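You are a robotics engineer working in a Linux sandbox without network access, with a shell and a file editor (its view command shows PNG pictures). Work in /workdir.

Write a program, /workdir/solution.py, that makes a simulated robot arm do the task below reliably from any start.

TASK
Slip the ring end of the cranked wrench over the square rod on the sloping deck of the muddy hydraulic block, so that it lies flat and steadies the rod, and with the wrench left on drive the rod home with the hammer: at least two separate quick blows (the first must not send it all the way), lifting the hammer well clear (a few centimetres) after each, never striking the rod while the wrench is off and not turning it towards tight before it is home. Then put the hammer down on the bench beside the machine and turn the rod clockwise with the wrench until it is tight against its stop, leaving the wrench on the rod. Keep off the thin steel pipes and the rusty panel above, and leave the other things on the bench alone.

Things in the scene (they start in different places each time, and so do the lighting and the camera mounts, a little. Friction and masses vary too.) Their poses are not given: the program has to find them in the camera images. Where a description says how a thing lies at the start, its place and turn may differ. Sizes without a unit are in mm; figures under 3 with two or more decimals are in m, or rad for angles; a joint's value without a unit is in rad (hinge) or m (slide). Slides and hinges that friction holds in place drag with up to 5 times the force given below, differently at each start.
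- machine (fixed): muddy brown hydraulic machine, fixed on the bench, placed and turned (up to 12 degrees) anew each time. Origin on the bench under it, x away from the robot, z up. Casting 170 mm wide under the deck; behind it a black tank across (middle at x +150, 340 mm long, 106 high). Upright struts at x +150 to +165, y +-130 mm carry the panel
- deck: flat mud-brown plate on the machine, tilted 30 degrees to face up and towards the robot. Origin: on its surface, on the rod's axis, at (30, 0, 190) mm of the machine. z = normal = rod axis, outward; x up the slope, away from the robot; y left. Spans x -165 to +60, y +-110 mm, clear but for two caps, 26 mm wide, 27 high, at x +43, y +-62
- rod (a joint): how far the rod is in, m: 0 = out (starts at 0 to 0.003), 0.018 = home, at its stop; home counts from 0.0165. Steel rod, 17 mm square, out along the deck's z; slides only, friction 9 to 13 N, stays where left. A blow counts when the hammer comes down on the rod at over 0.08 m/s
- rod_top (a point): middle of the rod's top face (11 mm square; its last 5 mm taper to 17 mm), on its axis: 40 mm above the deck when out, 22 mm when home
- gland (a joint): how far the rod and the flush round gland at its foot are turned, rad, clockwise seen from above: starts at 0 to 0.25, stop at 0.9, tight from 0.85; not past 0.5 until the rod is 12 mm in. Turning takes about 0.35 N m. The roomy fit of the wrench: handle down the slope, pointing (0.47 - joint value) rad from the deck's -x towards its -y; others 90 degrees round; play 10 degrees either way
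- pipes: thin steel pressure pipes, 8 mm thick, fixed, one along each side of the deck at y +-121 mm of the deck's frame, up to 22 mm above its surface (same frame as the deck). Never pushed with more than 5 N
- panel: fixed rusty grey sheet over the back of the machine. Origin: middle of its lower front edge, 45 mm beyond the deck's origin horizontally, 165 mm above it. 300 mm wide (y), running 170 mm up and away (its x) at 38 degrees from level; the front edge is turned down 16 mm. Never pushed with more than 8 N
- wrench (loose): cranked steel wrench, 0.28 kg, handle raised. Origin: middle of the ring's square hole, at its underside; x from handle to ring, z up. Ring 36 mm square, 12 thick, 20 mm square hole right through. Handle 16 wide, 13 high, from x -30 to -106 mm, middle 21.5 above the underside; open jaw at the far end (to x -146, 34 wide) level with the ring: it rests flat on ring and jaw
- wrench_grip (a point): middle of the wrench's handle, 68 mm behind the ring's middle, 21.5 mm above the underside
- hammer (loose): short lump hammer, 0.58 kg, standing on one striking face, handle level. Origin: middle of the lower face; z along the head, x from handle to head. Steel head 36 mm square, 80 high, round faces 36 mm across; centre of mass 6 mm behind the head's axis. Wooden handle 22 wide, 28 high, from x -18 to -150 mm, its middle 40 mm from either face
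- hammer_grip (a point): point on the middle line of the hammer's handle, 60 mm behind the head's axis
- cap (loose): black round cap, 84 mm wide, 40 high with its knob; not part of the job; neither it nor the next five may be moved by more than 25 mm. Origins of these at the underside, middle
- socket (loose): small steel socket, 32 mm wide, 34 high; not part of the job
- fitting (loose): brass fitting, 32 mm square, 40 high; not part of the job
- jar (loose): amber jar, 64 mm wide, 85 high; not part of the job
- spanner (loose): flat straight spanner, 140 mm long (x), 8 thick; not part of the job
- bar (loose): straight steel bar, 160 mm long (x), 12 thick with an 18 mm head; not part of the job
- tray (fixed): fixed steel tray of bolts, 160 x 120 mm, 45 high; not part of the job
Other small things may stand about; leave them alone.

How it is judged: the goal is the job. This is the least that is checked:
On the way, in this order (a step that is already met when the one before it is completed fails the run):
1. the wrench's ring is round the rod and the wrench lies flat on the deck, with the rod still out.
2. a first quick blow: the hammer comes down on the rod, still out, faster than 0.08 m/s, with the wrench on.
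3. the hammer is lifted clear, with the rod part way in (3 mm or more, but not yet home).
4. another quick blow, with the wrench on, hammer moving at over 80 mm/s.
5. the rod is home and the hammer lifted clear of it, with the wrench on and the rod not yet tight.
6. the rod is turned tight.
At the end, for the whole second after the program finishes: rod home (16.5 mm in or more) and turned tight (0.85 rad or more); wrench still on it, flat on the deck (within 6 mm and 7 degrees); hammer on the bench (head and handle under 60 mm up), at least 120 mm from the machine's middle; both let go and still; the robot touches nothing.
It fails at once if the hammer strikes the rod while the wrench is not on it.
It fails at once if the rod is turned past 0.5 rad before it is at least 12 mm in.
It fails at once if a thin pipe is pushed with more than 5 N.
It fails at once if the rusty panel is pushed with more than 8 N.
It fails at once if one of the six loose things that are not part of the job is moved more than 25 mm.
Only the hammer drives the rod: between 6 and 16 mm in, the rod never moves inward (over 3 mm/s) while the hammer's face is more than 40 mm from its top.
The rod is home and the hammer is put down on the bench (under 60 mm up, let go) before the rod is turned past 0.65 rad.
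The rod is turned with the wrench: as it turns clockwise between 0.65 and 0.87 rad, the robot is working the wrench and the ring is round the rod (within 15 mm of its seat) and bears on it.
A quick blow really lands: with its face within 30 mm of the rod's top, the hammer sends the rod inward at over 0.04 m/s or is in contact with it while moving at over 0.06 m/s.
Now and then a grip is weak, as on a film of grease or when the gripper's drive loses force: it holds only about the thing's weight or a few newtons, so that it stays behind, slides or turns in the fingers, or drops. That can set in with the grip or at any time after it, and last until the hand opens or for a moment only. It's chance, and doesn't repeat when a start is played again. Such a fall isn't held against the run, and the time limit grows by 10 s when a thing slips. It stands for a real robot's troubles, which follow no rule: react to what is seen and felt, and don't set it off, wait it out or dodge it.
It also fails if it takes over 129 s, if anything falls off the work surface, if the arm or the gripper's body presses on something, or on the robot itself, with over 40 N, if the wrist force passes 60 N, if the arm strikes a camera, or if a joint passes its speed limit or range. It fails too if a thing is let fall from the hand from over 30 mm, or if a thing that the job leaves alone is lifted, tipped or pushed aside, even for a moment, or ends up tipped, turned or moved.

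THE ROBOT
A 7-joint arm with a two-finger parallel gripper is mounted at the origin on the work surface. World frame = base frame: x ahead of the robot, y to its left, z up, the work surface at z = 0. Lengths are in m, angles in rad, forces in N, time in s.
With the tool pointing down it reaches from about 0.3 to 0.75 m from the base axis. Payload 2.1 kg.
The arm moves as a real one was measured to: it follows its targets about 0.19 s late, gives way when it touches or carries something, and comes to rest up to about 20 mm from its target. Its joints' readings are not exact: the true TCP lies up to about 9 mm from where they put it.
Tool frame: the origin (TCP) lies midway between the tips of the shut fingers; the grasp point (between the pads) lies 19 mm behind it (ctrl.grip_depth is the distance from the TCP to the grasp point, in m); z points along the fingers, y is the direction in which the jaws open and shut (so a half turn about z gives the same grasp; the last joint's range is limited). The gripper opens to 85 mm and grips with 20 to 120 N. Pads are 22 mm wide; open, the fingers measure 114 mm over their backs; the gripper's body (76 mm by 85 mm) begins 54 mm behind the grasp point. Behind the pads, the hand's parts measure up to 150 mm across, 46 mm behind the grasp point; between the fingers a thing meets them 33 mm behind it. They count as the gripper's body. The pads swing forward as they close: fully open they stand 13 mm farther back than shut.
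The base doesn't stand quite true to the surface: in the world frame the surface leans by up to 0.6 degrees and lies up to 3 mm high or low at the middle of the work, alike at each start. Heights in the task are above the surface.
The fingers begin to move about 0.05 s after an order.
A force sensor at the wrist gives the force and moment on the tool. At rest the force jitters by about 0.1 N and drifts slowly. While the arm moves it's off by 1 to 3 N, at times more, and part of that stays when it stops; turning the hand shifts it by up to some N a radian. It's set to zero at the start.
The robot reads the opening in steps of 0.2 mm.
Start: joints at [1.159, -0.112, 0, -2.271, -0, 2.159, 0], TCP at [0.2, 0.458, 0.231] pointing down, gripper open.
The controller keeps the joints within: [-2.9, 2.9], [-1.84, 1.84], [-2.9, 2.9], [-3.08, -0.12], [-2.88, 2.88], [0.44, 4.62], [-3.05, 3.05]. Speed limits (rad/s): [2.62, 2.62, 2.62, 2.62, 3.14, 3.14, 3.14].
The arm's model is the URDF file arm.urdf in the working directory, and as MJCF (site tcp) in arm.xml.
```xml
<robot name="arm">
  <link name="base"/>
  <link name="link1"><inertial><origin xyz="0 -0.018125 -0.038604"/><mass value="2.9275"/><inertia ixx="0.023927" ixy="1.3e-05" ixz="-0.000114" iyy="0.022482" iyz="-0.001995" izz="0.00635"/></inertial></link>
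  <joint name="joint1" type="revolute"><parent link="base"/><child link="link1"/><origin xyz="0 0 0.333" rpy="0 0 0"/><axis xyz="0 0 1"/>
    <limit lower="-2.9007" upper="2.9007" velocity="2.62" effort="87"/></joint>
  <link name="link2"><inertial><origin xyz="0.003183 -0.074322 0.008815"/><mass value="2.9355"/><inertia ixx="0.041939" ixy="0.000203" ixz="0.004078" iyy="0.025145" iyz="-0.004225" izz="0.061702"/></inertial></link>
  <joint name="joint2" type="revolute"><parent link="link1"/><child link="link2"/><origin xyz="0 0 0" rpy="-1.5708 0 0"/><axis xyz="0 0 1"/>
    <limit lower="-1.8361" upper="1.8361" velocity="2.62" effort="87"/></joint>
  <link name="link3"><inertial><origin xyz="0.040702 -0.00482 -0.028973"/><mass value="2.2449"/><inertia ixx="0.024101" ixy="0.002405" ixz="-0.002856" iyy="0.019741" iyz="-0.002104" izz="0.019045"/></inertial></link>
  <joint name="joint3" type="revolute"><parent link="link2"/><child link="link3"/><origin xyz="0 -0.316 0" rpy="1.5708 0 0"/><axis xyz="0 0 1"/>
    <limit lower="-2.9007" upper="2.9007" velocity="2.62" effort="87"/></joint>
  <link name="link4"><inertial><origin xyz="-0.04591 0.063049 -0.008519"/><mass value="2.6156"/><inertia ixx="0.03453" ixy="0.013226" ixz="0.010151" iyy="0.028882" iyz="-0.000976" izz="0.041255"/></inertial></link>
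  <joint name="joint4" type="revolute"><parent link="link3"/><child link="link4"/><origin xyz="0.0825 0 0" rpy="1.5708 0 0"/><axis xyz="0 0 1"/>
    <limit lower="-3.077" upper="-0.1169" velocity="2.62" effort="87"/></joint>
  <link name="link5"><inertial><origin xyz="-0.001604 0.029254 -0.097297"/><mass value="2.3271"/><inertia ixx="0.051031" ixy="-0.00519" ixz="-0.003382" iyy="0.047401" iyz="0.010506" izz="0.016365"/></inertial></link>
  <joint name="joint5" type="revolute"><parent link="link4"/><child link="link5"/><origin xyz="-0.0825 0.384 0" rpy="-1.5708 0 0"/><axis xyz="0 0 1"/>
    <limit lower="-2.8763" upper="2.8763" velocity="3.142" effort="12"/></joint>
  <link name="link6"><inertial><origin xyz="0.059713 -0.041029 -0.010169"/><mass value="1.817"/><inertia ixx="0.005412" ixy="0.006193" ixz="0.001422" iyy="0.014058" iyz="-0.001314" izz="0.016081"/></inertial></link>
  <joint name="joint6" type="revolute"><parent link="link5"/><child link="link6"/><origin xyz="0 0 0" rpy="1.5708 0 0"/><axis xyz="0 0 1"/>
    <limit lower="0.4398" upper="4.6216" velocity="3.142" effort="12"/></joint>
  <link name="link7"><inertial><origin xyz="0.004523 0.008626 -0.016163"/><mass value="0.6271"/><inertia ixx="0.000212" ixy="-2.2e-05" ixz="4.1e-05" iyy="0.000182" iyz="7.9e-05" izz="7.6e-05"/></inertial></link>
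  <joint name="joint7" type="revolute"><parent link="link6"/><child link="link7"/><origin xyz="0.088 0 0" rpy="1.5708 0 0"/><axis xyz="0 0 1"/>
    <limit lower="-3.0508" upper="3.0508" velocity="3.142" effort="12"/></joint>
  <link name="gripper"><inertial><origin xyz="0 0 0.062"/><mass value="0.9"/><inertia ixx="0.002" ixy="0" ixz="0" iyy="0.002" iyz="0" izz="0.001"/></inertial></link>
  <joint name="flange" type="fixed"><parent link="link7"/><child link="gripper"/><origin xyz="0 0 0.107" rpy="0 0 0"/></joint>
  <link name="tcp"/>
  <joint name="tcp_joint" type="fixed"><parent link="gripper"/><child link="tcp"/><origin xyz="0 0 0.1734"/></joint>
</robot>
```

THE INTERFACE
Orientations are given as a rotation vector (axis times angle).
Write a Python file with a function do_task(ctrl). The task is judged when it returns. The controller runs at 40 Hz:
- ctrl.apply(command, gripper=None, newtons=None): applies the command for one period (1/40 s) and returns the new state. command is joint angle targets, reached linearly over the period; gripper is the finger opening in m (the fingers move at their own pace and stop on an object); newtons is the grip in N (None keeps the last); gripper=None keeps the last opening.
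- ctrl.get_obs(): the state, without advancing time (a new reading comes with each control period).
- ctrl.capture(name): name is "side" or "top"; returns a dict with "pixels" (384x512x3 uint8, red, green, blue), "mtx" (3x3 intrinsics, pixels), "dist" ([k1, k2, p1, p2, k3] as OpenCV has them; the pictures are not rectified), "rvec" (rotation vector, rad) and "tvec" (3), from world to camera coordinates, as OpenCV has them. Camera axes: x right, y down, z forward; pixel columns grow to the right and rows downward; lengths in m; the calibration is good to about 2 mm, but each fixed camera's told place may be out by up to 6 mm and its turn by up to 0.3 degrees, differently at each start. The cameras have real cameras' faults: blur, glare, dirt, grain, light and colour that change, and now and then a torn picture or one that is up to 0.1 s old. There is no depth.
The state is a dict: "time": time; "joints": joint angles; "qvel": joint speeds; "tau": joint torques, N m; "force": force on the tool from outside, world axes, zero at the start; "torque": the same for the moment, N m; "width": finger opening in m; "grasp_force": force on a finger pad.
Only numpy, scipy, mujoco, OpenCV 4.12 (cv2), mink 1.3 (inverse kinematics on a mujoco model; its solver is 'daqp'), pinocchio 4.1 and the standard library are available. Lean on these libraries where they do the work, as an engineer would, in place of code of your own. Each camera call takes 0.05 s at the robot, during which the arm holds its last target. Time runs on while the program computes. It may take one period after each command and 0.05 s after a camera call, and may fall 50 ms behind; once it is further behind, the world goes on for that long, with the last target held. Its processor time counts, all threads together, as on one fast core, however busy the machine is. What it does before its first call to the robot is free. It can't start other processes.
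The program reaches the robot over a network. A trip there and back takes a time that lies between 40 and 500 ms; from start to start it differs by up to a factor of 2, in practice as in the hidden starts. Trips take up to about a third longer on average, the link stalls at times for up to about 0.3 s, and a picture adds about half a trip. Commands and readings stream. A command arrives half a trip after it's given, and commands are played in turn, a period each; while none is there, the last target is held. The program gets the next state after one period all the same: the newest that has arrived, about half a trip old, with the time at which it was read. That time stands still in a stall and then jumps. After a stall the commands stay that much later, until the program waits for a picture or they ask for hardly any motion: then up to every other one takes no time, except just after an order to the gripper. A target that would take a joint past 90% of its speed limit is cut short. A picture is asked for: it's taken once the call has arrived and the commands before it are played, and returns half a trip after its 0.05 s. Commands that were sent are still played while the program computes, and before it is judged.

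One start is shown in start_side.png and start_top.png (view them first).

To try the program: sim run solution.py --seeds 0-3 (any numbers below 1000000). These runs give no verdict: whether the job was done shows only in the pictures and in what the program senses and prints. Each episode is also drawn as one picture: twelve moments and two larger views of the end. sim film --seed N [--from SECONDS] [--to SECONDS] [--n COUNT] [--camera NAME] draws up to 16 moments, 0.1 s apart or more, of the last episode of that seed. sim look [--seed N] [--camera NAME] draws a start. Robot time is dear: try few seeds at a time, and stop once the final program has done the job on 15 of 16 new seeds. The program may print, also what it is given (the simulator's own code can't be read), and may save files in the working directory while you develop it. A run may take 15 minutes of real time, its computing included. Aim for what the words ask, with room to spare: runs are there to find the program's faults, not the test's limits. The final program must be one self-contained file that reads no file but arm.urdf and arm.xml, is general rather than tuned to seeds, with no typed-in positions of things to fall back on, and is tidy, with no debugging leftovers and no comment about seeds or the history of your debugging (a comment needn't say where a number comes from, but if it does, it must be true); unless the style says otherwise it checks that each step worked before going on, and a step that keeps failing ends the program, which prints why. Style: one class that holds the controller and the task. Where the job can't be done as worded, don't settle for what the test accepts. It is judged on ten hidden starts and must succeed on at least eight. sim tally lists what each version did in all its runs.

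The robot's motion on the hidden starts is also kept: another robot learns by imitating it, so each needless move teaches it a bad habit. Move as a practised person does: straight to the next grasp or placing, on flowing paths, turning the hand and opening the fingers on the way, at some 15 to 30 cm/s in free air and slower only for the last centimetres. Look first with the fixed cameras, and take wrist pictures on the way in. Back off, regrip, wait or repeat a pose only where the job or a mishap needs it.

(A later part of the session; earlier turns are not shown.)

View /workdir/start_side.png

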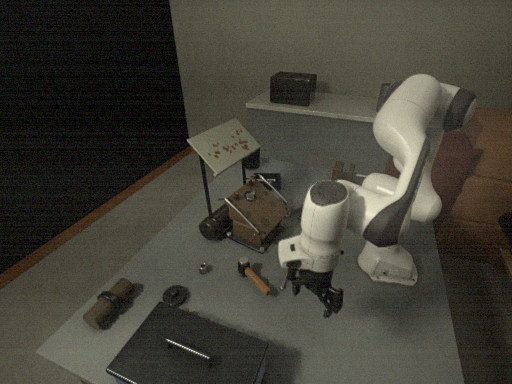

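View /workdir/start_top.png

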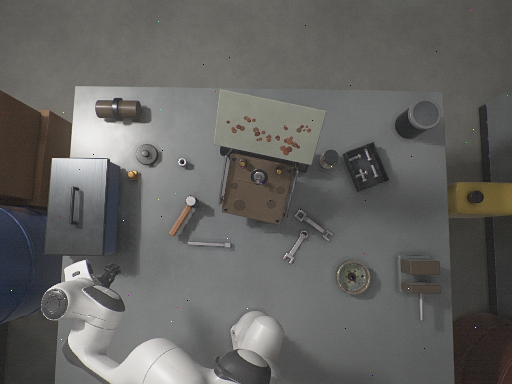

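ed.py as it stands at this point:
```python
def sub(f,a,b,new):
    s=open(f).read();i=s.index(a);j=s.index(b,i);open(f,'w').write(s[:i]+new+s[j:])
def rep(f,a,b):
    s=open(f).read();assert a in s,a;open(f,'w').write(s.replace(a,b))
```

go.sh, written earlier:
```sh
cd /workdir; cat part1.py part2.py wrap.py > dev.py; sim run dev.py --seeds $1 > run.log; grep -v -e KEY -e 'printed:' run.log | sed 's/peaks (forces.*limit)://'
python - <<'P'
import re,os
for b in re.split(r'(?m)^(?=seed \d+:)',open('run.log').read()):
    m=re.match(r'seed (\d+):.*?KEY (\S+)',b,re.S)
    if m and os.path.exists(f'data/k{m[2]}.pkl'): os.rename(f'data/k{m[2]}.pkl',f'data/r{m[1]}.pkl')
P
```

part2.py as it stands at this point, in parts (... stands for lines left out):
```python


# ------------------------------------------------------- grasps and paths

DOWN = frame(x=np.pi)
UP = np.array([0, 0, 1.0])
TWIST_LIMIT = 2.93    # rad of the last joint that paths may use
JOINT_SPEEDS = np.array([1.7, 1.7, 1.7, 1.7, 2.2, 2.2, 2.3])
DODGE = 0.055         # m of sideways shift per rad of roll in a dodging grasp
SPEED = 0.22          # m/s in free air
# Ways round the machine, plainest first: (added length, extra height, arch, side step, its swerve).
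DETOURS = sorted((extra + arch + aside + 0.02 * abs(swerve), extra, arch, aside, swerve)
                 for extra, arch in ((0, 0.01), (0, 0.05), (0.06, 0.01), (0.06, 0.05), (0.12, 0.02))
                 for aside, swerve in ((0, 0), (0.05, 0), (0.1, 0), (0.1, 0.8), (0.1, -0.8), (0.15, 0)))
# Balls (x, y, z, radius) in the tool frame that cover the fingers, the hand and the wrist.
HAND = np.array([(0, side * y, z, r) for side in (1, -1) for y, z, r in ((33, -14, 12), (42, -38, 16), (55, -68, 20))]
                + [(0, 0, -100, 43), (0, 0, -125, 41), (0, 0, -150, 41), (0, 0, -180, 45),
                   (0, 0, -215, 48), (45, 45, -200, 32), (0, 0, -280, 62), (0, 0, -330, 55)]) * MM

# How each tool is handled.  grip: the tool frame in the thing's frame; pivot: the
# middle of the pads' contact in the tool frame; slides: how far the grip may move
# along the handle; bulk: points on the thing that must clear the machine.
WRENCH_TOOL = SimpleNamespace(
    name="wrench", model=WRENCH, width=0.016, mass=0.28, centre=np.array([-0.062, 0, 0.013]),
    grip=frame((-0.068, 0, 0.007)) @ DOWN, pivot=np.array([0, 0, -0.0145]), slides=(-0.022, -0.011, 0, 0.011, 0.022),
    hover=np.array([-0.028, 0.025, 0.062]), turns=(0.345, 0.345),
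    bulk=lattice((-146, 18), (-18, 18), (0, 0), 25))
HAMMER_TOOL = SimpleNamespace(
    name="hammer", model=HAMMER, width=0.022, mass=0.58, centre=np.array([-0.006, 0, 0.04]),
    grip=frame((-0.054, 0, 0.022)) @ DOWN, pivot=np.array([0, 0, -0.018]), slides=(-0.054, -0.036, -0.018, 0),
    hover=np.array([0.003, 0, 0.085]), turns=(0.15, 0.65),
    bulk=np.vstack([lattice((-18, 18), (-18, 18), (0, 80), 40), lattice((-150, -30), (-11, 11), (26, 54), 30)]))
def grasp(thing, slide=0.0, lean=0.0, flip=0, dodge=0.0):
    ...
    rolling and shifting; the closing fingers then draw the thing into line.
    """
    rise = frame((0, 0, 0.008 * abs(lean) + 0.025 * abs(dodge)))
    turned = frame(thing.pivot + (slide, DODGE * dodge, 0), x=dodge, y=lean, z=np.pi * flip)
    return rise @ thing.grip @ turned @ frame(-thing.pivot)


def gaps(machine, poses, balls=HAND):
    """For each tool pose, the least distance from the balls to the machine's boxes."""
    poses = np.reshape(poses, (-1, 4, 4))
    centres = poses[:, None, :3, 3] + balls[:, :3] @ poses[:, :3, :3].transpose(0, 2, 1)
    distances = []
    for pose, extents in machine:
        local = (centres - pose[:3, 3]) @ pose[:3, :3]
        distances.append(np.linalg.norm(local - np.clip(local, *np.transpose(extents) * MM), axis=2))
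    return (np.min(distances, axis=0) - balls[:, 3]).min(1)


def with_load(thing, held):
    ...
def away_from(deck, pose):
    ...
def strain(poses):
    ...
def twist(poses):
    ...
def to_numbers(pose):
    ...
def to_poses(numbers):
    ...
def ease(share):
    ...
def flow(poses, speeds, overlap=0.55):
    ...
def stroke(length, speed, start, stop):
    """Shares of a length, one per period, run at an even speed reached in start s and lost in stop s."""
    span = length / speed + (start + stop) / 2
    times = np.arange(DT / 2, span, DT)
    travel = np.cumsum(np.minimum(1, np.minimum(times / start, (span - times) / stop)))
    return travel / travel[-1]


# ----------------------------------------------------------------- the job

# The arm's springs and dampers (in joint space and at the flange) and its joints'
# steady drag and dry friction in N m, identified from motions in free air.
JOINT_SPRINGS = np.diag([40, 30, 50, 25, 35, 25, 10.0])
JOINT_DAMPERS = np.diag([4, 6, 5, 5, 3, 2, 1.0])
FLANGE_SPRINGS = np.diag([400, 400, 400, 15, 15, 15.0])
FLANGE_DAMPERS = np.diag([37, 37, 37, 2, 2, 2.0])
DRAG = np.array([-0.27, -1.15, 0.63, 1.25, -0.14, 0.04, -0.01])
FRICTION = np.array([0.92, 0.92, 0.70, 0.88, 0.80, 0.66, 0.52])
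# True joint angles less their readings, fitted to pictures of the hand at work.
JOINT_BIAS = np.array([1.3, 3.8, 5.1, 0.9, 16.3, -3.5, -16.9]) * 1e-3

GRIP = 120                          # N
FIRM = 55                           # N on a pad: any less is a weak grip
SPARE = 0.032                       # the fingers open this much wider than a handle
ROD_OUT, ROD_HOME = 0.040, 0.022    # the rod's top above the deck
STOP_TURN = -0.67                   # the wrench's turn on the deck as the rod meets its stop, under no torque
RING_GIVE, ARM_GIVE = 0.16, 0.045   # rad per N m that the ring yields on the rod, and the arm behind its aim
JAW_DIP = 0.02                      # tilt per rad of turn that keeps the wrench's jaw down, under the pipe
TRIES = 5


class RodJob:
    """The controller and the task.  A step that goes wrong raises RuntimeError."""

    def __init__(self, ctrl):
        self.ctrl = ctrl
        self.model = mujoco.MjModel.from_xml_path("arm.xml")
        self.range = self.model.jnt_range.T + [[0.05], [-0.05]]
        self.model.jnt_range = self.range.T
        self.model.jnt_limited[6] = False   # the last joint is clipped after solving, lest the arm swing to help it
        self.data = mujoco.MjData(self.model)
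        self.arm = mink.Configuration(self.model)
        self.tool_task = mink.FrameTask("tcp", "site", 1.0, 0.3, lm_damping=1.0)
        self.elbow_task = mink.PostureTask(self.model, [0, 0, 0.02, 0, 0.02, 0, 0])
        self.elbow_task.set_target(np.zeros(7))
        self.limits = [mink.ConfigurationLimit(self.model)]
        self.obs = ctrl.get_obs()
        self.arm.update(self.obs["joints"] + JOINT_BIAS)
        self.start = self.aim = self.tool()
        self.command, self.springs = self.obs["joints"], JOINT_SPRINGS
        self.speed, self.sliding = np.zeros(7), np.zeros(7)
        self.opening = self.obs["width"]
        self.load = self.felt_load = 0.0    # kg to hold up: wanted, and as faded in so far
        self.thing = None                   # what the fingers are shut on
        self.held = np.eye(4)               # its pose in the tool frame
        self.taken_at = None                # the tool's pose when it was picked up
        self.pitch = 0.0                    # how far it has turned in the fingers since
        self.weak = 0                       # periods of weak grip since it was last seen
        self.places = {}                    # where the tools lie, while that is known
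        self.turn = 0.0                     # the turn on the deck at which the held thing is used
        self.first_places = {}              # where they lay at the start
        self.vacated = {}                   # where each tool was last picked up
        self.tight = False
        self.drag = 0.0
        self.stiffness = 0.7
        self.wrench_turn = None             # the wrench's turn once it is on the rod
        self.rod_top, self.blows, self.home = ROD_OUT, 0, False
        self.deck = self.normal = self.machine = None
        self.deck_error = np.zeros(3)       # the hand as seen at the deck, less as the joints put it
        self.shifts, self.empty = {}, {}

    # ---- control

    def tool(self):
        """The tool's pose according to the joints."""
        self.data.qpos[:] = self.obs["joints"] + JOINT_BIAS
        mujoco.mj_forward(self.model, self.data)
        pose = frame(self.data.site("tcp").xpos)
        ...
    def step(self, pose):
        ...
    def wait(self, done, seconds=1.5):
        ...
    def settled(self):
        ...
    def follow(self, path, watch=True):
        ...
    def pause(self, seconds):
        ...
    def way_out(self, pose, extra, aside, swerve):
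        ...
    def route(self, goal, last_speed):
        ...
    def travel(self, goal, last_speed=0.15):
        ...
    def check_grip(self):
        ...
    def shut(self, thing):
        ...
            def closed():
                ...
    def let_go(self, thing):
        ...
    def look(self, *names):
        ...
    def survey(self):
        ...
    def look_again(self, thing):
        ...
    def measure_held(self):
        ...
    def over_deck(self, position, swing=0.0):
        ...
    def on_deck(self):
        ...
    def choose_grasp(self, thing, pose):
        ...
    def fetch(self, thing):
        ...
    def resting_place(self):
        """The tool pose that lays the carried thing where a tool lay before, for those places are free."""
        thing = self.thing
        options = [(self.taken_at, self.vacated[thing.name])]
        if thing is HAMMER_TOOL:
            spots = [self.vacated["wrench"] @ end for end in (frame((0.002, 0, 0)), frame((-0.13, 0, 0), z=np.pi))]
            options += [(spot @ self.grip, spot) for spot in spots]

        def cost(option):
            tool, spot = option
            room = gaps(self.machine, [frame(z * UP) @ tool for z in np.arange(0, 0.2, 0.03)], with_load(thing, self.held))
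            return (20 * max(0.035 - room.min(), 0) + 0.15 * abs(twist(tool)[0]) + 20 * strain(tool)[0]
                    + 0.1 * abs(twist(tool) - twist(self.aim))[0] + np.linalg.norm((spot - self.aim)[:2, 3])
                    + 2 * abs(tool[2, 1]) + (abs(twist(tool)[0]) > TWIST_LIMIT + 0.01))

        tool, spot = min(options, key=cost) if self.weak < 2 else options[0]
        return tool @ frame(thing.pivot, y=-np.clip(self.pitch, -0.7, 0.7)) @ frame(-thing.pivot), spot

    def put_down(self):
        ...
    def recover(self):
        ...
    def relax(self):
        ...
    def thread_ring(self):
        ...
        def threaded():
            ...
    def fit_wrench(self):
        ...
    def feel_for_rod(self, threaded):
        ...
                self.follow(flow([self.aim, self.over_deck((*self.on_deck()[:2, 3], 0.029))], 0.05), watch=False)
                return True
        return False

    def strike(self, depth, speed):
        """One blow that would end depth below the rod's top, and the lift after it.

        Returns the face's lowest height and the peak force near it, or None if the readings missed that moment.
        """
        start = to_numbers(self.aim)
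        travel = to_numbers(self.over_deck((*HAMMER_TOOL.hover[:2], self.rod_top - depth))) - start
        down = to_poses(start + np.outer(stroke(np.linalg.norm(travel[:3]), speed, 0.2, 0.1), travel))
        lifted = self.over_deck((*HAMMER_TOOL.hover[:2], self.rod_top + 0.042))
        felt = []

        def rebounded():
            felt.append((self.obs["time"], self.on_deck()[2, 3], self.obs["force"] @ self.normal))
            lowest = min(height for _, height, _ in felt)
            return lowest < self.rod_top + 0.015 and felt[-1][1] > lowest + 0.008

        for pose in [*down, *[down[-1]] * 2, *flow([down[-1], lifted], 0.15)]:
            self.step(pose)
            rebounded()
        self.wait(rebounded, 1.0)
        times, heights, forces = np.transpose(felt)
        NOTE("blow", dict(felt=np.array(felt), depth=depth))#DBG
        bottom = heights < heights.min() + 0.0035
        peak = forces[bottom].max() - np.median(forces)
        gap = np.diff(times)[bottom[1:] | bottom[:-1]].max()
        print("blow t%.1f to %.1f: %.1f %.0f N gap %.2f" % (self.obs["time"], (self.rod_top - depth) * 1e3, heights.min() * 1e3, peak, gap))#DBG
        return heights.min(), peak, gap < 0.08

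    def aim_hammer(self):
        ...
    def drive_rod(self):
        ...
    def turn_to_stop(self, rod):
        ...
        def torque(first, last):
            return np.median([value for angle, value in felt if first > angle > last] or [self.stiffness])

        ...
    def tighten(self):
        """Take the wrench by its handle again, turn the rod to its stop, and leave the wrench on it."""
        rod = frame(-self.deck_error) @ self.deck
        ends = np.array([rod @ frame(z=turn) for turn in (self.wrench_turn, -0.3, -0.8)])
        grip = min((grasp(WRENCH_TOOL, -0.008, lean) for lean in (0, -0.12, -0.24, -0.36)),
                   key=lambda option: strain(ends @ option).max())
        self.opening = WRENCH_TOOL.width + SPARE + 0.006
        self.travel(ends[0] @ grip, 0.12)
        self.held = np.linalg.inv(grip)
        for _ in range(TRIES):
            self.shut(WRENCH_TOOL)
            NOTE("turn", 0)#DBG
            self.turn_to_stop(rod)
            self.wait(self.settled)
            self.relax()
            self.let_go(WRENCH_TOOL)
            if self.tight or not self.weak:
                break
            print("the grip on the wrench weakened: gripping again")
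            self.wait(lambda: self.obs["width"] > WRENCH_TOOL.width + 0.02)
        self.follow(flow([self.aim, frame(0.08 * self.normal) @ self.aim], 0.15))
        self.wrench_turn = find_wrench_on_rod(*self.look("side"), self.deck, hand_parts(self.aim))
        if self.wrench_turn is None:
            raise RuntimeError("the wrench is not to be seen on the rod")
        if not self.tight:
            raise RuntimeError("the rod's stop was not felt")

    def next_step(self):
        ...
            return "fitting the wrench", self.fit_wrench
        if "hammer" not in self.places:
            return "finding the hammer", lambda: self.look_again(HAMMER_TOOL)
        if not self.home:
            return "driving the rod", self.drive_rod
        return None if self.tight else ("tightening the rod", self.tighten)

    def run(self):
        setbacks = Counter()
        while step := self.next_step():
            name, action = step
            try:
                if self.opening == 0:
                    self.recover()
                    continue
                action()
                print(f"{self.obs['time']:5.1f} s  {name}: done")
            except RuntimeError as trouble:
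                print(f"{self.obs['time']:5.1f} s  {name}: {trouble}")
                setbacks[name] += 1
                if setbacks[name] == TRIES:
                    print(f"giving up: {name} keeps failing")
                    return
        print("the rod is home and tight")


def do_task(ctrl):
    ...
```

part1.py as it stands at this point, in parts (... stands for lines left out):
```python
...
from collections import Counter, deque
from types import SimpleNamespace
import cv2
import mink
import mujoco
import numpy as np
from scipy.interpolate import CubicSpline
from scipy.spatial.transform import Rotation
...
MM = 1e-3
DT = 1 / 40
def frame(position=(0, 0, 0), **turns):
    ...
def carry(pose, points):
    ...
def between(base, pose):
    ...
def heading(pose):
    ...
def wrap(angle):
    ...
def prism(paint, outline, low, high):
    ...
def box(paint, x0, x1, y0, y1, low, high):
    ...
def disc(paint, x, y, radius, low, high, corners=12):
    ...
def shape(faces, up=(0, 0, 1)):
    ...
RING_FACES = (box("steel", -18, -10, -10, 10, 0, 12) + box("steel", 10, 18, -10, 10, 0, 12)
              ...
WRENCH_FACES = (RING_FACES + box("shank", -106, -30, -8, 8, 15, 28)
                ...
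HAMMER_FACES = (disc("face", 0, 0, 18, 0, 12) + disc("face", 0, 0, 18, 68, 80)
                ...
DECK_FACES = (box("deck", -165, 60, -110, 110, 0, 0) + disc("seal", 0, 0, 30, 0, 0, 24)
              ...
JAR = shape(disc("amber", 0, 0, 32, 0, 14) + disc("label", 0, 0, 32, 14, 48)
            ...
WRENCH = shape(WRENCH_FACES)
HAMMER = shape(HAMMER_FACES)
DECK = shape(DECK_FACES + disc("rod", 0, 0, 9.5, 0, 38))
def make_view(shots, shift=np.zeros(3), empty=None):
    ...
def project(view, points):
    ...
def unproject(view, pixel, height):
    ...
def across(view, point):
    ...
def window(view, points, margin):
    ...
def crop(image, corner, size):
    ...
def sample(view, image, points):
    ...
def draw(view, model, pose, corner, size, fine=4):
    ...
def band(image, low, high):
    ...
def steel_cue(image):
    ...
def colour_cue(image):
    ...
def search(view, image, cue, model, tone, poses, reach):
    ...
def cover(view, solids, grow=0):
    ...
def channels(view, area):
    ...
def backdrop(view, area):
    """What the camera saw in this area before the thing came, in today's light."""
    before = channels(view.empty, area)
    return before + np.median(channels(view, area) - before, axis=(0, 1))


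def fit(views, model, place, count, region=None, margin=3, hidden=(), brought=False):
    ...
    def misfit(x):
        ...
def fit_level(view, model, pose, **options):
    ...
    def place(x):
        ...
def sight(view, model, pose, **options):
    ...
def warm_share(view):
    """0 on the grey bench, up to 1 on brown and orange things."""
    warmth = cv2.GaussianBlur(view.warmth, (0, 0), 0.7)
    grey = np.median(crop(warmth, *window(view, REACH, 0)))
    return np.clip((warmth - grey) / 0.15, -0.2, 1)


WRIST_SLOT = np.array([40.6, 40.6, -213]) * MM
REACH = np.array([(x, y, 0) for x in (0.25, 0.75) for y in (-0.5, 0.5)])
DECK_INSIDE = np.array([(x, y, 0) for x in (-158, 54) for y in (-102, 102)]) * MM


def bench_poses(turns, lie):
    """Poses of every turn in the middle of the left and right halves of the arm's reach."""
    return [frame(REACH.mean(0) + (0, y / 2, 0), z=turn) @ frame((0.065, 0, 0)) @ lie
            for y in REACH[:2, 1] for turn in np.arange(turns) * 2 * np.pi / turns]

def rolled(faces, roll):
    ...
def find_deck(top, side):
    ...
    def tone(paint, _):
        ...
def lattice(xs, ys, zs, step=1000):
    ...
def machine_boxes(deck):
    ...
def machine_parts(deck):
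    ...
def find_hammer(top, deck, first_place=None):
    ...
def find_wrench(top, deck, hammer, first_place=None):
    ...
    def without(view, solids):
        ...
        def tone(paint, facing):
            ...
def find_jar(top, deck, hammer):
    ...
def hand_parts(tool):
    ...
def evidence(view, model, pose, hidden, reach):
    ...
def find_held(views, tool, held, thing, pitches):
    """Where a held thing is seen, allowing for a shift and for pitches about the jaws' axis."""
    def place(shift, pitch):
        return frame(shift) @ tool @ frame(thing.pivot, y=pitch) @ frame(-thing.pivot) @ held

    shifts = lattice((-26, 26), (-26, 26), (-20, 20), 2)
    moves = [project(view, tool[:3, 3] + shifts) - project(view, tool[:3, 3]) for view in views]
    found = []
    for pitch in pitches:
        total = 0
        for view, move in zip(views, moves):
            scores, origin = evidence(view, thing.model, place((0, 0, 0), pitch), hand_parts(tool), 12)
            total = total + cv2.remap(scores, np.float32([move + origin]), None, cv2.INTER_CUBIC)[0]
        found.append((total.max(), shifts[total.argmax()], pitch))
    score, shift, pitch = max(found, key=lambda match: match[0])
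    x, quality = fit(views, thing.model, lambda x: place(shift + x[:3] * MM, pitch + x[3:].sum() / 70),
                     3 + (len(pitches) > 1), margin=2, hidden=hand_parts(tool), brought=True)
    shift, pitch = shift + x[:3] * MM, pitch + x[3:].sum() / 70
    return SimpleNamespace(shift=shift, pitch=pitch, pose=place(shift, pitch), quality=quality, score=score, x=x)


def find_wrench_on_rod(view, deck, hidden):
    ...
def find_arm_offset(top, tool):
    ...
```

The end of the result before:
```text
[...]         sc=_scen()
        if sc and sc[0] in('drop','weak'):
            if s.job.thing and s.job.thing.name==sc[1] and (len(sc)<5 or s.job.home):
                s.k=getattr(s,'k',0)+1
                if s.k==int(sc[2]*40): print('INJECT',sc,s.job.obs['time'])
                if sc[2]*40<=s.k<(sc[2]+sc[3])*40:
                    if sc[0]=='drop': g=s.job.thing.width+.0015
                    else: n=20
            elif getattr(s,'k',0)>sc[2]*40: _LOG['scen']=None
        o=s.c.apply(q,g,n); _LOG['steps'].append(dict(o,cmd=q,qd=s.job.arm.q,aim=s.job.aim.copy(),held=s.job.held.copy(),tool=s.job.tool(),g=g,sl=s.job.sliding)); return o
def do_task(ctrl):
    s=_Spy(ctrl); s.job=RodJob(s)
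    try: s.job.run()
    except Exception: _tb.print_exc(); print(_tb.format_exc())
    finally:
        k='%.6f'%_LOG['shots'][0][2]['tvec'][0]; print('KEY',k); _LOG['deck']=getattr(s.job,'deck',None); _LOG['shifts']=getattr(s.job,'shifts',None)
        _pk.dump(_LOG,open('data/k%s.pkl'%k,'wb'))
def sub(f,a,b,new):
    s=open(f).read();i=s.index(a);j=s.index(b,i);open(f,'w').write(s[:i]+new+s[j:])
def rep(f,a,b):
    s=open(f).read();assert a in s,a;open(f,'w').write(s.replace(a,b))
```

```bash
cd /workdir && cat -n part2.py | sed -n 245,460p
```

```bash
cd /workdir && ls; cat diag.py; cat slips.py
```

```text
   245	    def follow(self, path, watch=True):
   246	        """Run along a path, easing off where a joint would go too fast.
   247	
   248	        If the grip on a carried thing weakens, brake and return False.
   249	        """
   250	        numbers = np.array([to_numbers(pose) for pose in (self.aim, *path)])
   251	        numbers[:, 5] = np.unwrap(numbers[:, 5])
   252	        curve = CubicSpline(np.arange(len(numbers)), numbers)
   253	        calm, along, pace = self.weak, 0.0, 1.0
   254	        while along < len(path):
   255	            if watch and self.weak > calm + 1:
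   256	                pace -= 0.08 if along > 20 else 0.4
   257	                if pace <= 0:
   258	                    return False
   259	            else:
   260	                pace = min(1, pace * np.clip(np.max(np.abs(self.speed) / JOINT_SPEEDS + 1e-6) ** -0.5, 0.8, 1.04))
   261	            along += pace
   262	            self.step(to_poses(curve([min(along, len(path))]))[0])
   263	        return True
   264	
   265	    def pause(self, seconds):
   266	        self.wait(lambda: False, seconds)
   267	
   268	    def way_out(self, pose, extra, aside, swerve):
   269	        """Poses that lead from this one, off the deck or the bench, into free air."""
   270	        x, y, z = between(self.deck, pose)[:3, 3]
   271	        if -0.17 < x < 0.08 and abs(y) < 0.12 and z > -0.02:
   272	            return [frame((0.075 - z) * self.normal) @ pose] if z < 0.05 else []
   273	        cruise = 0.16 if self.thing else 0.13   # passes over everything that stands on the bench
   274	        if pose[2, 3] > cruise - 0.01:
   275	            return []
   276	        away = carry(frame(z=swerve), away_from(self.deck, pose))
   277	        # Open fingers have to leave a handle straight; a carried thing may edge away at once.
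   278	        low = frame(0.03 * UP + 0.15 * aside * away if self.thing else -0.045 * pose[:3, 2]) @ pose
   279	        high = frame((cruise + extra - low[2, 3]) * UP + aside * away) @ low
   280	        return [low, high] if aside and pose[2, 3] < 0.06 else [high]
   281	
   282	    def route(self, goal, last_speed):
   283	        """The plainest of some flowing paths that keeps hand and load well clear of the machine."""
   284	        if np.linalg.norm((goal - self.aim)[:3, 3]) < 0.06:
   285	            return flow([self.aim, goal], last_speed)
   286	        balls = with_load(self.thing, self.held) if self.thing else HAND
   287	        ends = np.array([self.aim, goal])
   288	        end_gaps = gaps(self.machine, ends, balls)
   289	        best = (np.inf, None)
   290	        for detour, extra, arch, aside, swerve in DETOURS:
   291	            if detour >= best[0]:
   292	                break
   293	            way_in = self.way_out(goal, extra, aside, swerve)[::-1]
   294	            knots = [self.aim, *self.way_out(self.aim, extra, aside, swerve), *way_in, goal]
   295	            path = flow(knots, [SPEED] * (len(knots) - 2) + [last_speed if way_in else SPEED])
   296	            run = np.r_[0, np.cumsum(np.linalg.norm(np.diff(path[:, :2, 3], axis=0), axis=1))]
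   297	            path[:, 2, 3] += min(arch, run[-1] / 3) * np.sin(np.pi * run / (run[-1] + 1e-9))
   298	            some = path[::3]
   299	            from_ends = np.linalg.norm(some[:, None, :3, 3] - ends[:, :3, 3], axis=2)
   300	            wanted = np.minimum(0.032, (end_gaps + 0.1 * from_ends).min(1))
   301	            cost = detour + 25 * max(0, (wanted - gaps(self.machine, some, balls)).max()) + 10 * strain(some).max()
   302	            best = min(best, (cost, path), key=lambda option: option[0])
   303	        g=gaps(self.machine,best[1],balls);NOTE("route",dict(n=len(g),gap=g,strain=strain(best[1]).max()))#DBG
   304	        return best[1]
   305	
   306	    def travel(self, goal, last_speed=0.15):
   307	        """Go to the goal; a grip that weakens on the way is checked before going on."""
   308	        for _ in range(TRIES):
   309	            if self.follow(self.route(goal, last_speed)):
   310	                return
   311	            self.wait(self.settled, 0.8)
   312	            self.check_grip()
   313	        raise RuntimeError("the grip keeps weakening")
   314	
   315	    def check_grip(self):
   316	        if self.obs["width"] < self.thing.width - 0.008:
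   317	            raise RuntimeError(f"the {self.thing.name} slipped out of the hand")
   318	        if self.obs["grasp_force"] < FIRM:
   319	            raise RuntimeError(f"the grip on the {self.thing.name} is weak")
   320	
   321	    def shut(self, thing):
   322	        """Close on the thing's handle; a grip that is weak from the outset is taken afresh."""
   323	        for _ in range(TRIES):
   324	            self.opening, widths = 0.0, deque(maxlen=4)
   325	
   326	            def closed():
   327	                widths.append((self.obs["width"], self.obs["time"]))
   328	                spread, elapsed = np.ptp(widths, axis=0)
   329	                return widths[0][0] < thing.width + 0.014 and spread < 0.0005 and elapsed > 0.04
   330	
   331	            self.wait(closed)
   332	            if abs(self.obs["width"] + 0.001 - thing.width) > 0.0035:
   333	                raise RuntimeError(f"the fingers missed the {thing.name}'s handle")
   334	            if self.obs["grasp_force"] >= FIRM:
   335	                self.thing, self.weak, self.pitch = thing, 0, 0.0
   336	                return
   337	            print(f"weak grip on the {thing.name}: gripping again")
   338	            self.let_go(thing)
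   339	            self.wait(lambda: self.obs["width"] > thing.width + 0.02)
   340	        raise RuntimeError(f"no firm grip on the {thing.name}")
   341	
   342	    def let_go(self, thing):
   343	        self.thing, self.taken_at, self.load, self.opening = None, None, 0.0, thing.width + SPARE
   344	        self.pause(0.25)
   345	
   346	    # ---- looking
   347	
   348	    def look(self, *names):
   349	        views = [make_view([self.ctrl.capture(name)], self.shifts[name], self.empty[name]) for name in names]
   350	        self.obs = self.ctrl.get_obs()
   351	        return views
   352	
   353	    def survey(self):
   354	        """Find the machine and both tools, and bring the cameras into line with the arm."""
   355	        shots = {"top": [self.ctrl.capture("top"), self.ctrl.capture("top")], "side": [self.ctrl.capture("side")]}
   356	        deck, shifts = find_deck(make_view(shots["top"]), make_view(shots["side"]))
   357	        if deck is None:
   358	            raise RuntimeError("the machine is not to be seen")
   359	        offset = find_arm_offset(make_view(shots["top"], shifts["top"]), self.tool())
   360	        self.deck, self.normal = frame(-offset) @ deck, deck[:3, 2]
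   361	        self.machine = machine_boxes(self.deck)
   362	        self.shifts = {name: shift - offset for name, shift in shifts.items()}
   363	        self.empty = {name: make_view(shots[name], self.shifts[name]) for name in shots}
   364	        hammer = find_hammer(self.empty["top"], self.deck)
   365	        wrench = None if hammer is None else find_wrench(self.empty["top"], self.deck, hammer)
   366	        if wrench is None:
   367	            raise RuntimeError("the hammer or the wrench is not to be seen")
   368	        self.first_places = {"hammer": hammer, "wrench": wrench}
   369	        self.places = dict(self.first_places)
   370	        jar = find_jar(self.empty["top"], self.deck, hammer)
   371	        if jar is not None:
   372	            self.machine += [(jar @ frame(z=turn * np.pi / 3), ((-30, 30), (-15, 15), (0, 85))) for turn in range(3)]
   373	        print("deck", self.deck[:2, 3].round(2), "offset", (offset * 1e3).round(1))#DBG
   374	
   375	    def look_again(self, thing):
   376	        """After a mishap: swing the arm out of the top camera's way and find the thing."""
   377	        bearing = np.copysign(1.25, self.aim[1, 3])
   378	        self.travel(frame(z=bearing) @ frame((0.45, 0, 0.28), z=-twist(self.aim)[0]) @ DOWN)
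   379	        top, = self.look("top")
   380	        NOTE("again", dict(name=thing.name, tool=self.tool()))#DBG
   381	        if thing is HAMMER_TOOL:
   382	            pose = find_hammer(top, self.deck, self.first_places["hammer"])
   383	        else:
   384	            self.wrench_turn = find_wrench_on_rod(top, self.deck, [])
   385	            if self.wrench_turn is not None:
   386	                return
   387	            hammer = self.places.get("hammer", self.first_places["hammer"])
   388	            pose = find_wrench(top, self.deck, hammer, self.first_places["wrench"])
   389	        if pose is None:
   390	            raise RuntimeError(f"the {thing.name} is not to be seen on the bench")
   391	        self.places[thing.name] = pose
   392	
   393	    def measure_held(self):
   394	        """See where the carried thing is, in the same pictures' terms as the rod; returns the side view."""
   395	        self.pause(0.1)
   396	        for spread in (1.2 if self.weak > 1 else 0.15 * bool(self.blows), 0.6):
   397	            views = self.look("top", "side")
   398	            self.check_grip()
   399	            tool = self.tool()
   400	            NOTE("hover", dict(name=self.thing.name, tool=tool, held=self.held, weak=self.weak))#DBG
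   401	            seen = find_held(views, tool, self.held, self.thing, np.arange(-spread, spread + 0.01, 0.15))
   402	            print(self.thing.name, "t%.1f" % self.obs["time"], (seen.shift @ tool[:3, :3] * 1e3).round(1), "p %.2f q %.2f s %.0f" % (seen.pitch, seen.quality, seen.score), ((tool - self.aim)[:3, 3] * 1e3).round(1), self.weak)#DBG
   403	            if seen.quality > 0.4 and seen.score > 140:
   404	                self.held = between(self.aim, seen.pose)
   405	                self.pitch, self.weak = self.pitch + seen.pitch, 0
   406	                return seen, views[1]
   407	        raise RuntimeError(f"the {self.thing.name} is not to be seen in the hand")
   408	
   409	    # ---- handling
   410	
   411	    def over_deck(self, position, swing=0.0):
   412	        """The tool pose that puts the held thing here in the deck's frame."""
   413	        return self.deck @ frame(position, z=self.turn + swing) @ np.linalg.inv(self.held)
   414	
   415	    def on_deck(self):
   416	        """The held thing's pose in the deck's frame."""
   417	        return between(self.deck, self.tool() @ self.held)
   418	
   419	    def choose_grasp(self, thing, pose):
   420	        """The plainest grasp that clears the machine and leaves the arm free to use the thing on the deck.
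   421	
   422	        Returns the tool's pose, the thing's pose in the tool, and the turn at which to use it.
   423	        """
   424	        options = np.array([(slide, lean, flip, roll) for slide in thing.slides for lean in np.arange(-3, 3) * 0.12
   425	                            for flip in (0, 1) for roll in np.arange(-3, 4) * 0.1
   426	                            if thing is WRENCH_TOOL or lean > 12 * slide - 0.13])   # keeps off the hammer's head
   427	        takes = np.array([pose @ grasp(thing, *option) for option in options])
   428	        holds = np.array([grasp(thing, *option[:3]) for option in options])     # closing takes the roll out
   429	        turns = np.take(thing.turns, options[:, 2].astype(int))
   430	        uses = np.array([self.deck @ frame(thing.hover, z=turn) for turn in turns]) @ holds
   431	        room = np.inf
   432	        for back, up, aside in ((0, 0, 0), (25, 0, 0), (45, 10, 8), (45, 40, 30), (45, 80, 55)):
   433	            passing = takes.copy()
   434	            passing[:, :3, 3] += MM * (up * UP + aside * away_from(self.deck, pose @ thing.grip) - back * takes[:, :3, 2])
   435	            room = np.minimum(room, gaps(self.machine, passing))
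   436	        wound = np.abs(twist(takes)) + np.hypot(options[:, 1], options[:, 3]) / 2 - TWIST_LIMIT
   437	        cost = (np.abs(options) @ (0.12, 0.01, 0.004, 0.02) + np.maximum(0.024 - room, 0)
   438	                + 2 * np.maximum(0.012 - room, 0) + strain(takes) + 0.5 * strain(uses)
   439	                + 0.04 * np.maximum(wound, 0) + (np.abs(twist(uses)) > TWIST_LIMIT - 0.05))
   440	        best = np.argmin(cost)
   441	        print("grasp", options[best], room[best].round(3), strain(uses)[best].round(3), wound[best].round(2))#DBG
   442	        self.opt = options[best]#DBG
   443	        if room[best] < -0.002:
   444	            raise RuntimeError(f"the {thing.name} lies too near the machine to be gripped")
   445	        return takes[best], thing.width + SPARE + 1.4 * DODGE * abs(options[best, 3]), np.linalg.inv(holds[best]), turns[best]
   446	
   447	    def fetch(self, thing):
   448	        """Pick the thing up and bring it over the deck."""
   449	        pose = self.places[thing.name]
   450	        if pose[2, 2] < 0.9:
   451	            raise RuntimeError(f"the {thing.name} has fallen on its side")
   452	        goal, self.opening, self.held, self.turn = self.choose_grasp(thing, pose)
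   453	        self.vacated[thing.name] = self.places.pop(thing.name)
   454	        self.travel(goal)
   455	        self.shut(thing)
   456	        NOTE("grasp", dict(name=thing.name, pose=pose, opt=self.opt))#DBG
   457	        self.taken_at, self.grip, self.load = self.aim, np.linalg.inv(self.held), thing.mass
   458	        self.travel(self.over_deck(thing.hover))
   459	
   460	    def resting_place(self):
```

```text
a.png
arm.urdf
arm.xml
b.png
cal.py
data
dev.py
diag.py
ed.py
exp1.py
g.log
go.sh
grab.py
id1.py
id2.py
inj.py
lg.py
o.txt
part1.py
part2.py
pics
plan.py
run.log
slips.py
start_side.png
start_top.png
t1.py
t10.py
t11.py
t12.py
t13.py
t2.py
t3.py
t4.py
t5.py
t6.py
t7.py
t8.py
t9.py
tn.py
v1.py
v2.py
v3.py
wrap.py
from part1 import *
from scipy.spatial import cKDTree
import sys,pickle
for s in sys.argv[1:]:
    L=pickle.load(open(f'data/r{s}.pkl','rb'));S=L['steps'];out=[];bl=[]
    for k,i,n in L['notes']:
        if k=='route':
            seg=S[i+22:i+n['n']+12]
            if not seg: continue
            A=np.array([x['aim'][:3,3] for x in S[max(0,i-10):i+n['n']+12]]);A=np.vstack([A[:-1]+(A[1:]-A[:-1])*u for u in (0,.25,.5,.75)])
            dev=cKDTree(A).query([x['tool'][:3,3] for x in seg])[0].max()
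            g=n['gap'];P=np.array([between(L['deck'],x['aim'])[:3,3] for x in S[i:i+n['n']]]);m=~((abs(P[:,1])<.1)&(P[:,0]>-.12)&(P[:,2]<.06))
            out.append('[F%.0f d%.0f g%.0f s%.0f]'%(max(np.linalg.norm(x['force']) for x in seg),dev*1e3,min(99,g[:len(m)][m].min(initial=1)*1e3),n['strain']*1e3))
        if k=='blow':
            t,z,F=n['felt'].T;_,u=np.unique(t,return_index=True);t,z,F=t[u],z[u],F[u];j=z.argmin();v=-np.diff(z)/np.diff(t)
            bl.append('/'.join('%.0f:%.2f:%.0f'%(z[a]*1e3,v[a-1],F[a]-np.median(F)) for a in range(max(1,j-7),j+1)))
    print(s,' '.join(out),'qv',np.abs([x['qvel'] for x in S]).max(0).round(1))
    import os
    if os.environ.get('B'): print('   '+'\n   '.join(bl))
import sys,pickle,numpy as np
for s in sys.argv[1:]:
    L=pickle.load(open(f'data/r{s}.pkl','rb'));prev=None;out=[]
    for st in L['steps']:
        g=st['grasp_force'];k='firm' if g>60 else 'weak' if g>3 else 'empty' if st['width']<.005 else 'open'
        if k!=prev: out.append('%s@%.2f(z%.0f,g%.0f)'%(k,st['time'],st['tool'][2,3]*1e3,g))
        prev=k
    print(s,' '.join(out))
```

```bash
cd /workdir && cp part1.py part1.bak && cp part2.py part2.bak && python - <<'P'
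from ed import *
import re
f='part2.py'
rep(f,'''JOINT_SPEEDS = np.array([1.7, 1.7, 1.7, 1.7, 2.2, 2.2, 2.3])
DODGE = 0.055         # m of sideways shift per rad of roll in a dodging grasp
SPEED = 0.22          # m/s in free air
''','''DODGE = 0.055         # m of sideways shift per rad of roll in a dodging grasp
SPEED = 0.22          # m/s in free air
JOINT_SPEEDS = np.array([1.7, 1.7, 1.7, 1.7, 2.2, 2.2, 2.3])   # rad/s that paths may use
''')
sub(f,'# How each tool is handled.','WRENCH_TOOL = ','''# How each tool is handled.  width: of its handle; centre: of its mass; grip: the tool frame in the
# thing's frame; pivot: the middle of the pads' contact in the tool frame; slides: how far the grip may
# move along the handle; hover: where it is sighted, in the deck's frame; turns: its turn on the deck
# for the plain and the half-turned grasp; bulk: points on the thing that must clear the machine.
''')
rep(f,'''def gaps(machine, poses, balls=HAND):
    """For each tool pose, the least distance from the balls to the machine's boxes."""''','''def gaps(obstacles, poses, balls=HAND):
    """For each tool pose, the least distance from the balls to the obstacles' boxes."""''')
rep(f,'for pose, extents in machine:','for pose, extents in obstacles:')
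rep(f,'self.machine','self.obstacles')
rep(f,'self.start = self.aim = self.tool()','self.aim = self.tool()')
rep(f,'self.stiffness','self.turn_drag')
rep(f,'self.drag','self.rod_drag')
sub(f,'        self.taken_at = None   ','\n    # ---- control','''        self.taken_at = self.grip = None    # the tool's pose when it was picked up: in the world, and on the thing
        self.pitch = 0.0                    # how far it has turned in the fingers since
        self.weak = 0                       # periods of weak grip since it was last seen
        self.turn = 0.0                     # the turn on the deck at which it is used

        self.shifts, self.empty = {}, {}    # per camera: its correction, and its view of the untouched scene
        self.deck = self.normal = self.obstacles = None
        self.deck_error = np.zeros(3)       # the hand as seen at the deck, less as the joints put it
        self.places = {}                    # where the tools lie, while that is known
        self.first_places = {}              # where they lay at the start
        self.vacated = {}                   # where each was last picked up

        self.wrench_turn = None             # the wrench's turn, while it is known to lie on the rod
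        self.rod_top, self.blows = ROD_OUT, 0
        self.rod_drag = 0.0                 # N felt at the first blow
        self.turn_drag = 0.7                # N m that turning takes: a guess until it is felt
        self.home = self.tight = False
''')
rep(f,'''"""See where the carried thing is, in the same pictures' terms as the rod; returns the side view."""''',
 '''"""See where the carried thing is, with the cameras that saw the rod: what was seen, and the side view."""''')
rep(f,"Returns the tool's pose, the thing's pose in the tool, and the turn at which to use it.","Returns the tool's pose, the fingers' opening, the thing's pose in the tool, and its turn on the deck.")
rep(f,'''        room = np.inf
''','''        away, room = away_from(self.deck, pose @ thing.grip), np.inf
''')
rep(f,"aside * away_from(self.deck, pose @ thing.grip) - back","aside * away - back")
rep(f,'''        return takes[best], thing.width + SPARE + 1.4 * DODGE * abs(options[best, 3]), np.linalg.inv(holds[best]), turns[best]''',
'''        opening = thing.width + SPARE + 1.4 * DODGE * abs(options[best, 3])
        return takes[best], opening, np.linalg.inv(holds[best]), turns[best]''')
rep(f,'''            room = gaps(self.obstacles, [frame(z * UP) @ tool for z in np.arange(0, 0.2, 0.03)], with_load(thing, self.held))
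''','''            descent = [frame(z * UP) @ tool for z in np.arange(0, 0.2, 0.03)]
            room = gaps(self.obstacles, descent, with_load(thing, self.held))
''')
rep(f,'''"""The tool pose that lays the carried thing where a tool lay before, for those places are free."""''',
 '''"""Poses of the tool and the carried thing as it is laid where a tool lay before, for those places are free."""''')
rep(f,"Returns the face's lowest height and the peak force near it, or None if the readings missed that moment.",
 "Returns the face's lowest height, the peak force near it, and whether the readings covered that moment.")
rep(f,'''        self.opening = WRENCH_TOOL.width + SPARE + 0.006
''','''        self.opening, self.wrench_turn = WRENCH_TOOL.width + SPARE + 0.006, None
''')
rep(f,'''    def run(self):
''','''    def run(self):
        """Do the steps in turn.  After a setback, empty the hand and carry on from what is known."""
''')
f='part1.py'
rep(f,", score=score, x=x)",", score=score)")
rep(f,"in today's light","matched to the present light")
rep(f,'''WRIST_SLOT = np.array([40.6, 40.6, -213]) * MM
REACH = np.array([(x, y, 0) for x in (0.25, 0.75) for y in (-0.5, 0.5)])
DECK_INSIDE = np.array([(x, y, 0) for x in (-158, 54) for y in (-102, 102)]) * MM
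''','''WRIST_SLOT = np.array([40.6, 40.6, -213]) * MM                                      # a dark mark, in the tool frame
REACH = np.array([(x, y, 0) for x in (0.25, 0.75) for y in (-0.5, 0.5)])            # the bench within the arm's reach
DECK_INSIDE = np.array([(x, y, 0) for x in (-158, 54) for y in (-102, 102)]) * MM   # the deck less its rim
''')
P
cat part1.py part2.py | grep -v '#DBG' | awk 'length>120' ; cat part1.py part2.py | grep -v '#DBG' > /tmp/s.py; python -m py_compile /tmp/s.py; python -m pyflakes /tmp/s.py 2>/dev/null; bash go.sh 101,29,16,35,19,10 | grep -v -e '^ *[HWJD] ' ; python diag.py 101 29 16 35 19 10
```

```text
seed 101: ran (60.83 s, 3.0 s of it while the program computed)
   {'wrist_N': 4.2, 'joint_speed': 0.48}
    deck [0.52 0.09] offset [ 1.4 -3.3  0. ]
      0.0 s  surveying the bench: done
    grasp [ 0.022 -0.36   0.    -0.3  ] 0.012 0.0 -0.66
    wrench t13.0 [-2.7 -8.4  9.8] p 0.00 q 0.34 s 115 [0.8 0.3 0.7] 0
    wrench t14.4 [ -5.5 -15.5   0.1] p -0.07 q 0.33 s 124 [0.7 0.3 0.7] 0
     14.4 s  fitting the wrench: the wrench is not to be seen in the hand
    down [-1.   0.   2.5] [ 2.3 -0.5  0.8]
    grasp [ 0.022 -0.36   0.    -0.3  ] 0.012 0.0 -0.66
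    wrench t24.3 [-10.3 -16.4  -5.5] p 0.00 q 0.40 s 103 [0.8 0.3 0.8] 0
    wrench t25.5 [ -8.8 -15.9  -4.4] p -0.05 q 0.43 s 120 [0.8 0.3 0.7] 0
     25.5 s  fitting the wrench: the wrench is not to be seen in the hand
    down [-0.8 -0.2  0.8] [ 1.2 -0.1 -2.6]
    grasp [ 0.022 -0.36   0.    -0.3  ] 0.012 0.0 -0.66
    wrench t35.5 [-12.  -16.2  -3.8] p 0.00 q 0.39 s 105 [0.8 0.3 0.8] 0
    wrench t36.8 [ -9.6 -15.2  -4.4] p -0.05 q 0.41 s 113 [0.8 0.3 0.8] 0
     36.8 s  fitting the wrench: the wrench is not to be seen in the hand
    down [-0.5 -0.1  0.3] [ 0.9  0.1 -2.8]
    grasp [ 0.022 -0.36   0.    -0.3  ] 0.012 0.0 -0.66
    wrench t46.5 [-10.1 -16.2  -5.4] p 0.00 q 0.39 s 102 [0.8 0.3 0.8] 0
    wrench t47.8 [ -9.3 -14.9  -4. ] p -0.07 q 0.42 s 108 [0.8 0.3 0.8] 0
     47.8 s  fitting the wrench: the wrench is not to be seen in the hand
    down [-0.8  0.2  0.7] [ 0.9  0.1 -2.9]
    grasp [ 0.022 -0.36   0.    -0.3  ] 0.012 0.0 -0.66
    wrench t57.8 [-10.5 -16.3  -4.6] p 0.00 q 0.36 s 94 [0.8 0.3 0.8] 0
    wrench t59.0 [ -9.2 -15.2  -4.6] p -0.04 q 0.42 s 105 [0.8 0.3 0.8] 0
     59.0 s  fitting the wrench: the wrench is not to be seen in the hand
    giving up: fitting the wrench keeps failing
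seed 29: ran (44.28 s, 1.16 s of it while the program computed)
   {'wrist_N': 17.86, 'joint_speed': 0.69}
    deck [ 0.66 -0.01] offset [-2.6  0.3  0. ]
      0.0 s  surveying the bench: done
    grasp [ 0.   0.   0.  -0.3] 0.024 0.0 -0.08
    wrench t12.0 [-1.7 -8.   8.2] p 0.00 q 0.80 s 407 [-0.2  0.2 -1.6] 0
    seat [-0.  -0.9  1.7] [-2.7 -0.9  2.4]
     15.9 s  fitting the wrench: done
    grasp [0.   0.12 0.   0.  ] 0.025 0.0 -0.32
    hammer t24.4 [ 0.7 -4.8 -5.1] p 0.00 q 0.75 s 434 [-1.1  0.  -2.8] 0
    onrod 0.77 0.20
    blow t26.2 to 31.0: 32.8 9 N gap 0.06
    blow t27.5 to 21.8: 25.3 9 N gap 0.06
    blow t28.9 to 12.3: 21.1 27 N gap 0.06
    down [-1.3 -0.7  0.3] [ 1.2  1.  -1.2]
     33.0 s  driving the rod: done
    turn t40.1 -0.861 aim -0.939 run 1.08 stop -0.843
    onrod 0.75 -0.20
     42.8 s  tightening the rod: done
    the rod is home and tight
seed 16: ran (40.65 s, 1.12 s of it while the program computed)
   {'wrist_N': 23.14, 'joint_speed': 0.68}
    deck [ 0.64 -0.09] offset [ 1.8 -3.1 -0. ]
      0.0 s  surveying the bench: done
    grasp [-0.022  0.     0.    -0.3  ] 0.023 0.0 0.04
    wrench t11.9 [-2.6 -0.6 11.8] p 0.00 q 0.72 s 286 [ 0.5  1.3 -0.6] 0
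    seat [ 0.4 -3.   8.9] [-5.8 -0.5  7. ]
     15.7 s  fitting the wrench: done
    grasp [0. 0. 0. 0.] 0.117 0.0 -1.47
    hammer t22.8 [-1.7 -1.6 -4.9] p 0.00 q 0.78 s 355 [-0.7  0.1 -1.3] 0
    onrod 0.70 0.30
    blow t24.5 to 31.0: 33.7 8 N gap 0.07
    blow t25.9 to 22.7: 27.5 11 N gap 0.10
    blow t27.3 to 14.5: 23.4 36 N gap 0.04
    down [-1.   0.6  1.1] [ 2.1  0.8 -0.3]
     30.7 s  driving the rod: done
    turn t36.6 -0.756 aim -0.812 run 0.58 stop -0.762
    onrod 0.76 -0.20
     39.1 s  tightening the rod: done
    the rod is home and tight
seed 35: ran (39.66 s, 1.03 s of it while the program computed)
   {'wrist_N': 23.56, 'joint_speed': 0.69}
    deck [ 0.67 -0.03] offset [-5.4  4.2  0. ]
      0.0 s  surveying the bench: done
    grasp [0. 0. 0. 0.] 0.184 0.0 -0.56
    wrench t10.1 [ 4.3  0.2 -0. ] p 0.00 q 0.91 s 374 [-0.9  0.6  0. ] 0
    seat [2.6 1.4 2.2] [-4.1  2.2  9. ]
     14.0 s  fitting the wrench: done
    grasp [ 0.   -0.12  0.    0.3 ] 0.014 0.0 -1.97
    hammer t20.5 [1.6 0.8 9.5] p 0.00 q 0.79 s 397 [ 0.1  0.4 -2.1] 0
    onrod 0.74 0.15
    blow t22.3 to 31.0: 31.9 6 N gap 0.03
    blow t23.7 to 20.9: 23.7 11 N gap 0.03
    blow t25.1 to 10.7: 18.1 34 N gap 0.06
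    down [-1.7 -1.7  6.8] [4.7 3.1 8.9]
     28.7 s  driving the rod: done
    turn t35.5 -0.873 aim -0.947 run 1.04 stop -0.837
    onrod 0.79 -0.20
     38.1 s  tightening the rod: done
    the rod is home and tight
seed 19: ran (35.87 s, 1.09 s of it while the program computed)
   {'wrist_N': 33.11, 'joint_speed': 0.42}
    deck [ 0.52 -0.07] offset [3.7 1.4 0. ]
      0.0 s  surveying the bench: done
    grasp [ 0.   -0.24  0.    0.  ] 0.177 0.0 -2.32
    wrench t8.3 [ 0.7 -4.8 -0.2] p 0.00 q 0.58 s 307 [-0.5  0.   0.7] 0
    seat [ 2.3 -0.2 -0.1] [-2.6  0.1  2.9]
     11.8 s  fitting the wrench: done
    grasp [0.  0.  0.  0.2] 0.031 0.0 -2.49
    hammer t17.9 [-2.2 -3.9  4.8] p 0.00 q 0.68 s 389 [-1.3  0.2  0.1] 0
    onrod 0.79 0.15
    blow t19.2 to 31.0: 32.1 8 N gap 0.07
    blow t20.6 to 21.1: 23.9 8 N gap 0.05
    blow t22.0 to 10.9: 20.4 48 N gap 0.05
    down [-1.5 -0.9  3.8] [3.4 2.2 4.9]
     25.5 s  driving the rod: done
    turn t32.1 -0.862 aim -0.926 run 0.97 stop -0.826
    onrod 0.74 -0.20
     34.4 s  tightening the rod: done
    the rod is home and tight
seed 10: ran (42.38 s, 1.15 s of it while the program computed)
   {'wrist_N': 32.17, 'joint_speed': 0.61}
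    deck [0.52 0.05] offset [3.1 2.3 0. ]
      0.0 s  surveying the bench: done
    grasp [ 0.   -0.12  0.    0.  ] 0.1 0.0 -0.47
    wrench t12.1 [-4.4 -2.4 -0.2] p 0.00 q 0.82 s 370 [ 0.3 -0.2  1.7] 0
    seat [4.  0.6 1.7] [-2.1 -0.9  7.4]
     16.2 s  fitting the wrench: done
    grasp [ 0.   -0.12  0.    0.1 ] 0.023 0.0 -1.25
    hammer t23.5 [-6.7 -1.3 -3.5] p 0.00 q 0.70 s 407 [-0.8 -0.   0.3] 0
    onrod 0.77 0.20
    blow t25.4 to 31.0: 33.8 10 N gap 0.03
    blow t26.8 to 22.8: 26.5 13 N gap 0.16
    blow t28.4 to 13.5: 24.1 38 N gap 0.23
    down [-0.8  0.3  1.2] [ 1.6 -0.9  0.3]
     31.9 s  driving the rod: done
    turn t38.0 -0.849 aim -0.942 run 1.14 stop -0.852
    onrod 0.76 -0.20
     40.8 s  tightening the rod: done
    the rod is home and tight
6 run
101 [F5 d4 g12 s0] [F5 d6 g12 s0] [F5 d2 g12 s0] [F5 d6 g12 s0] [F5 d2 g12 s0] [F6 d5 g12 s0] [F5 d2 g12 s0] [F6 d6 g12 s0] [F7 d2 g12 s0] [F5 d6 g12 s0] qv [0.9 0.7 0.5 0.5 0.3 0.7 1.5]
29 [F7 d3 g24 s0] [F8 d6 g24 s0] [F4 d3 g25 s0] [F10 d5 g25 s0] [F10 d4 g25 s0] [F4 d4 g25 s0] qv [0.8 0.7 0.5 0.9 1.3 0.9 2.1]
16 [F4 d4 g23 s0] [F6 d4 g23 s0] [F3 d3 g31 s0] [F11 d6 g42 s0] [F9 d3 g40 s0] [F4 d6 g32 s0] qv [1.2 0.8 1.4 0.7 1.1 0.8 2.1]
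35 [F4 d2 g99 s0] [F7 d5 g32 s0] [F5 d5 g14 s0] [F9 d7 g14 s0] [F21 d5 g56 s0] [F4 d5 g50 s0] qv [0.6 0.7 0.4 0.4 1.2 0.8 2.2]
19 [F4 d3 g99 s0] [F6 d7 g45 s0] [F4 d4 g31 s0] [F9 d8 g31 s0] [F10 d4 g43 s0] [F3 d6 g28 s0] qv [0.7 1.1 0.5 0.9 0.5 0.9 0.7]
10 [F5 d6 g36 s0] [F6 d6 g41 s0] [F4 d4 g23 s0] [F10 d9 g21 s0] [F9 d2 g46 s0] [F4 d7 g40 s6] qv [1.  1.1 0.9 1.1 0.5 0.9 1.9]
```

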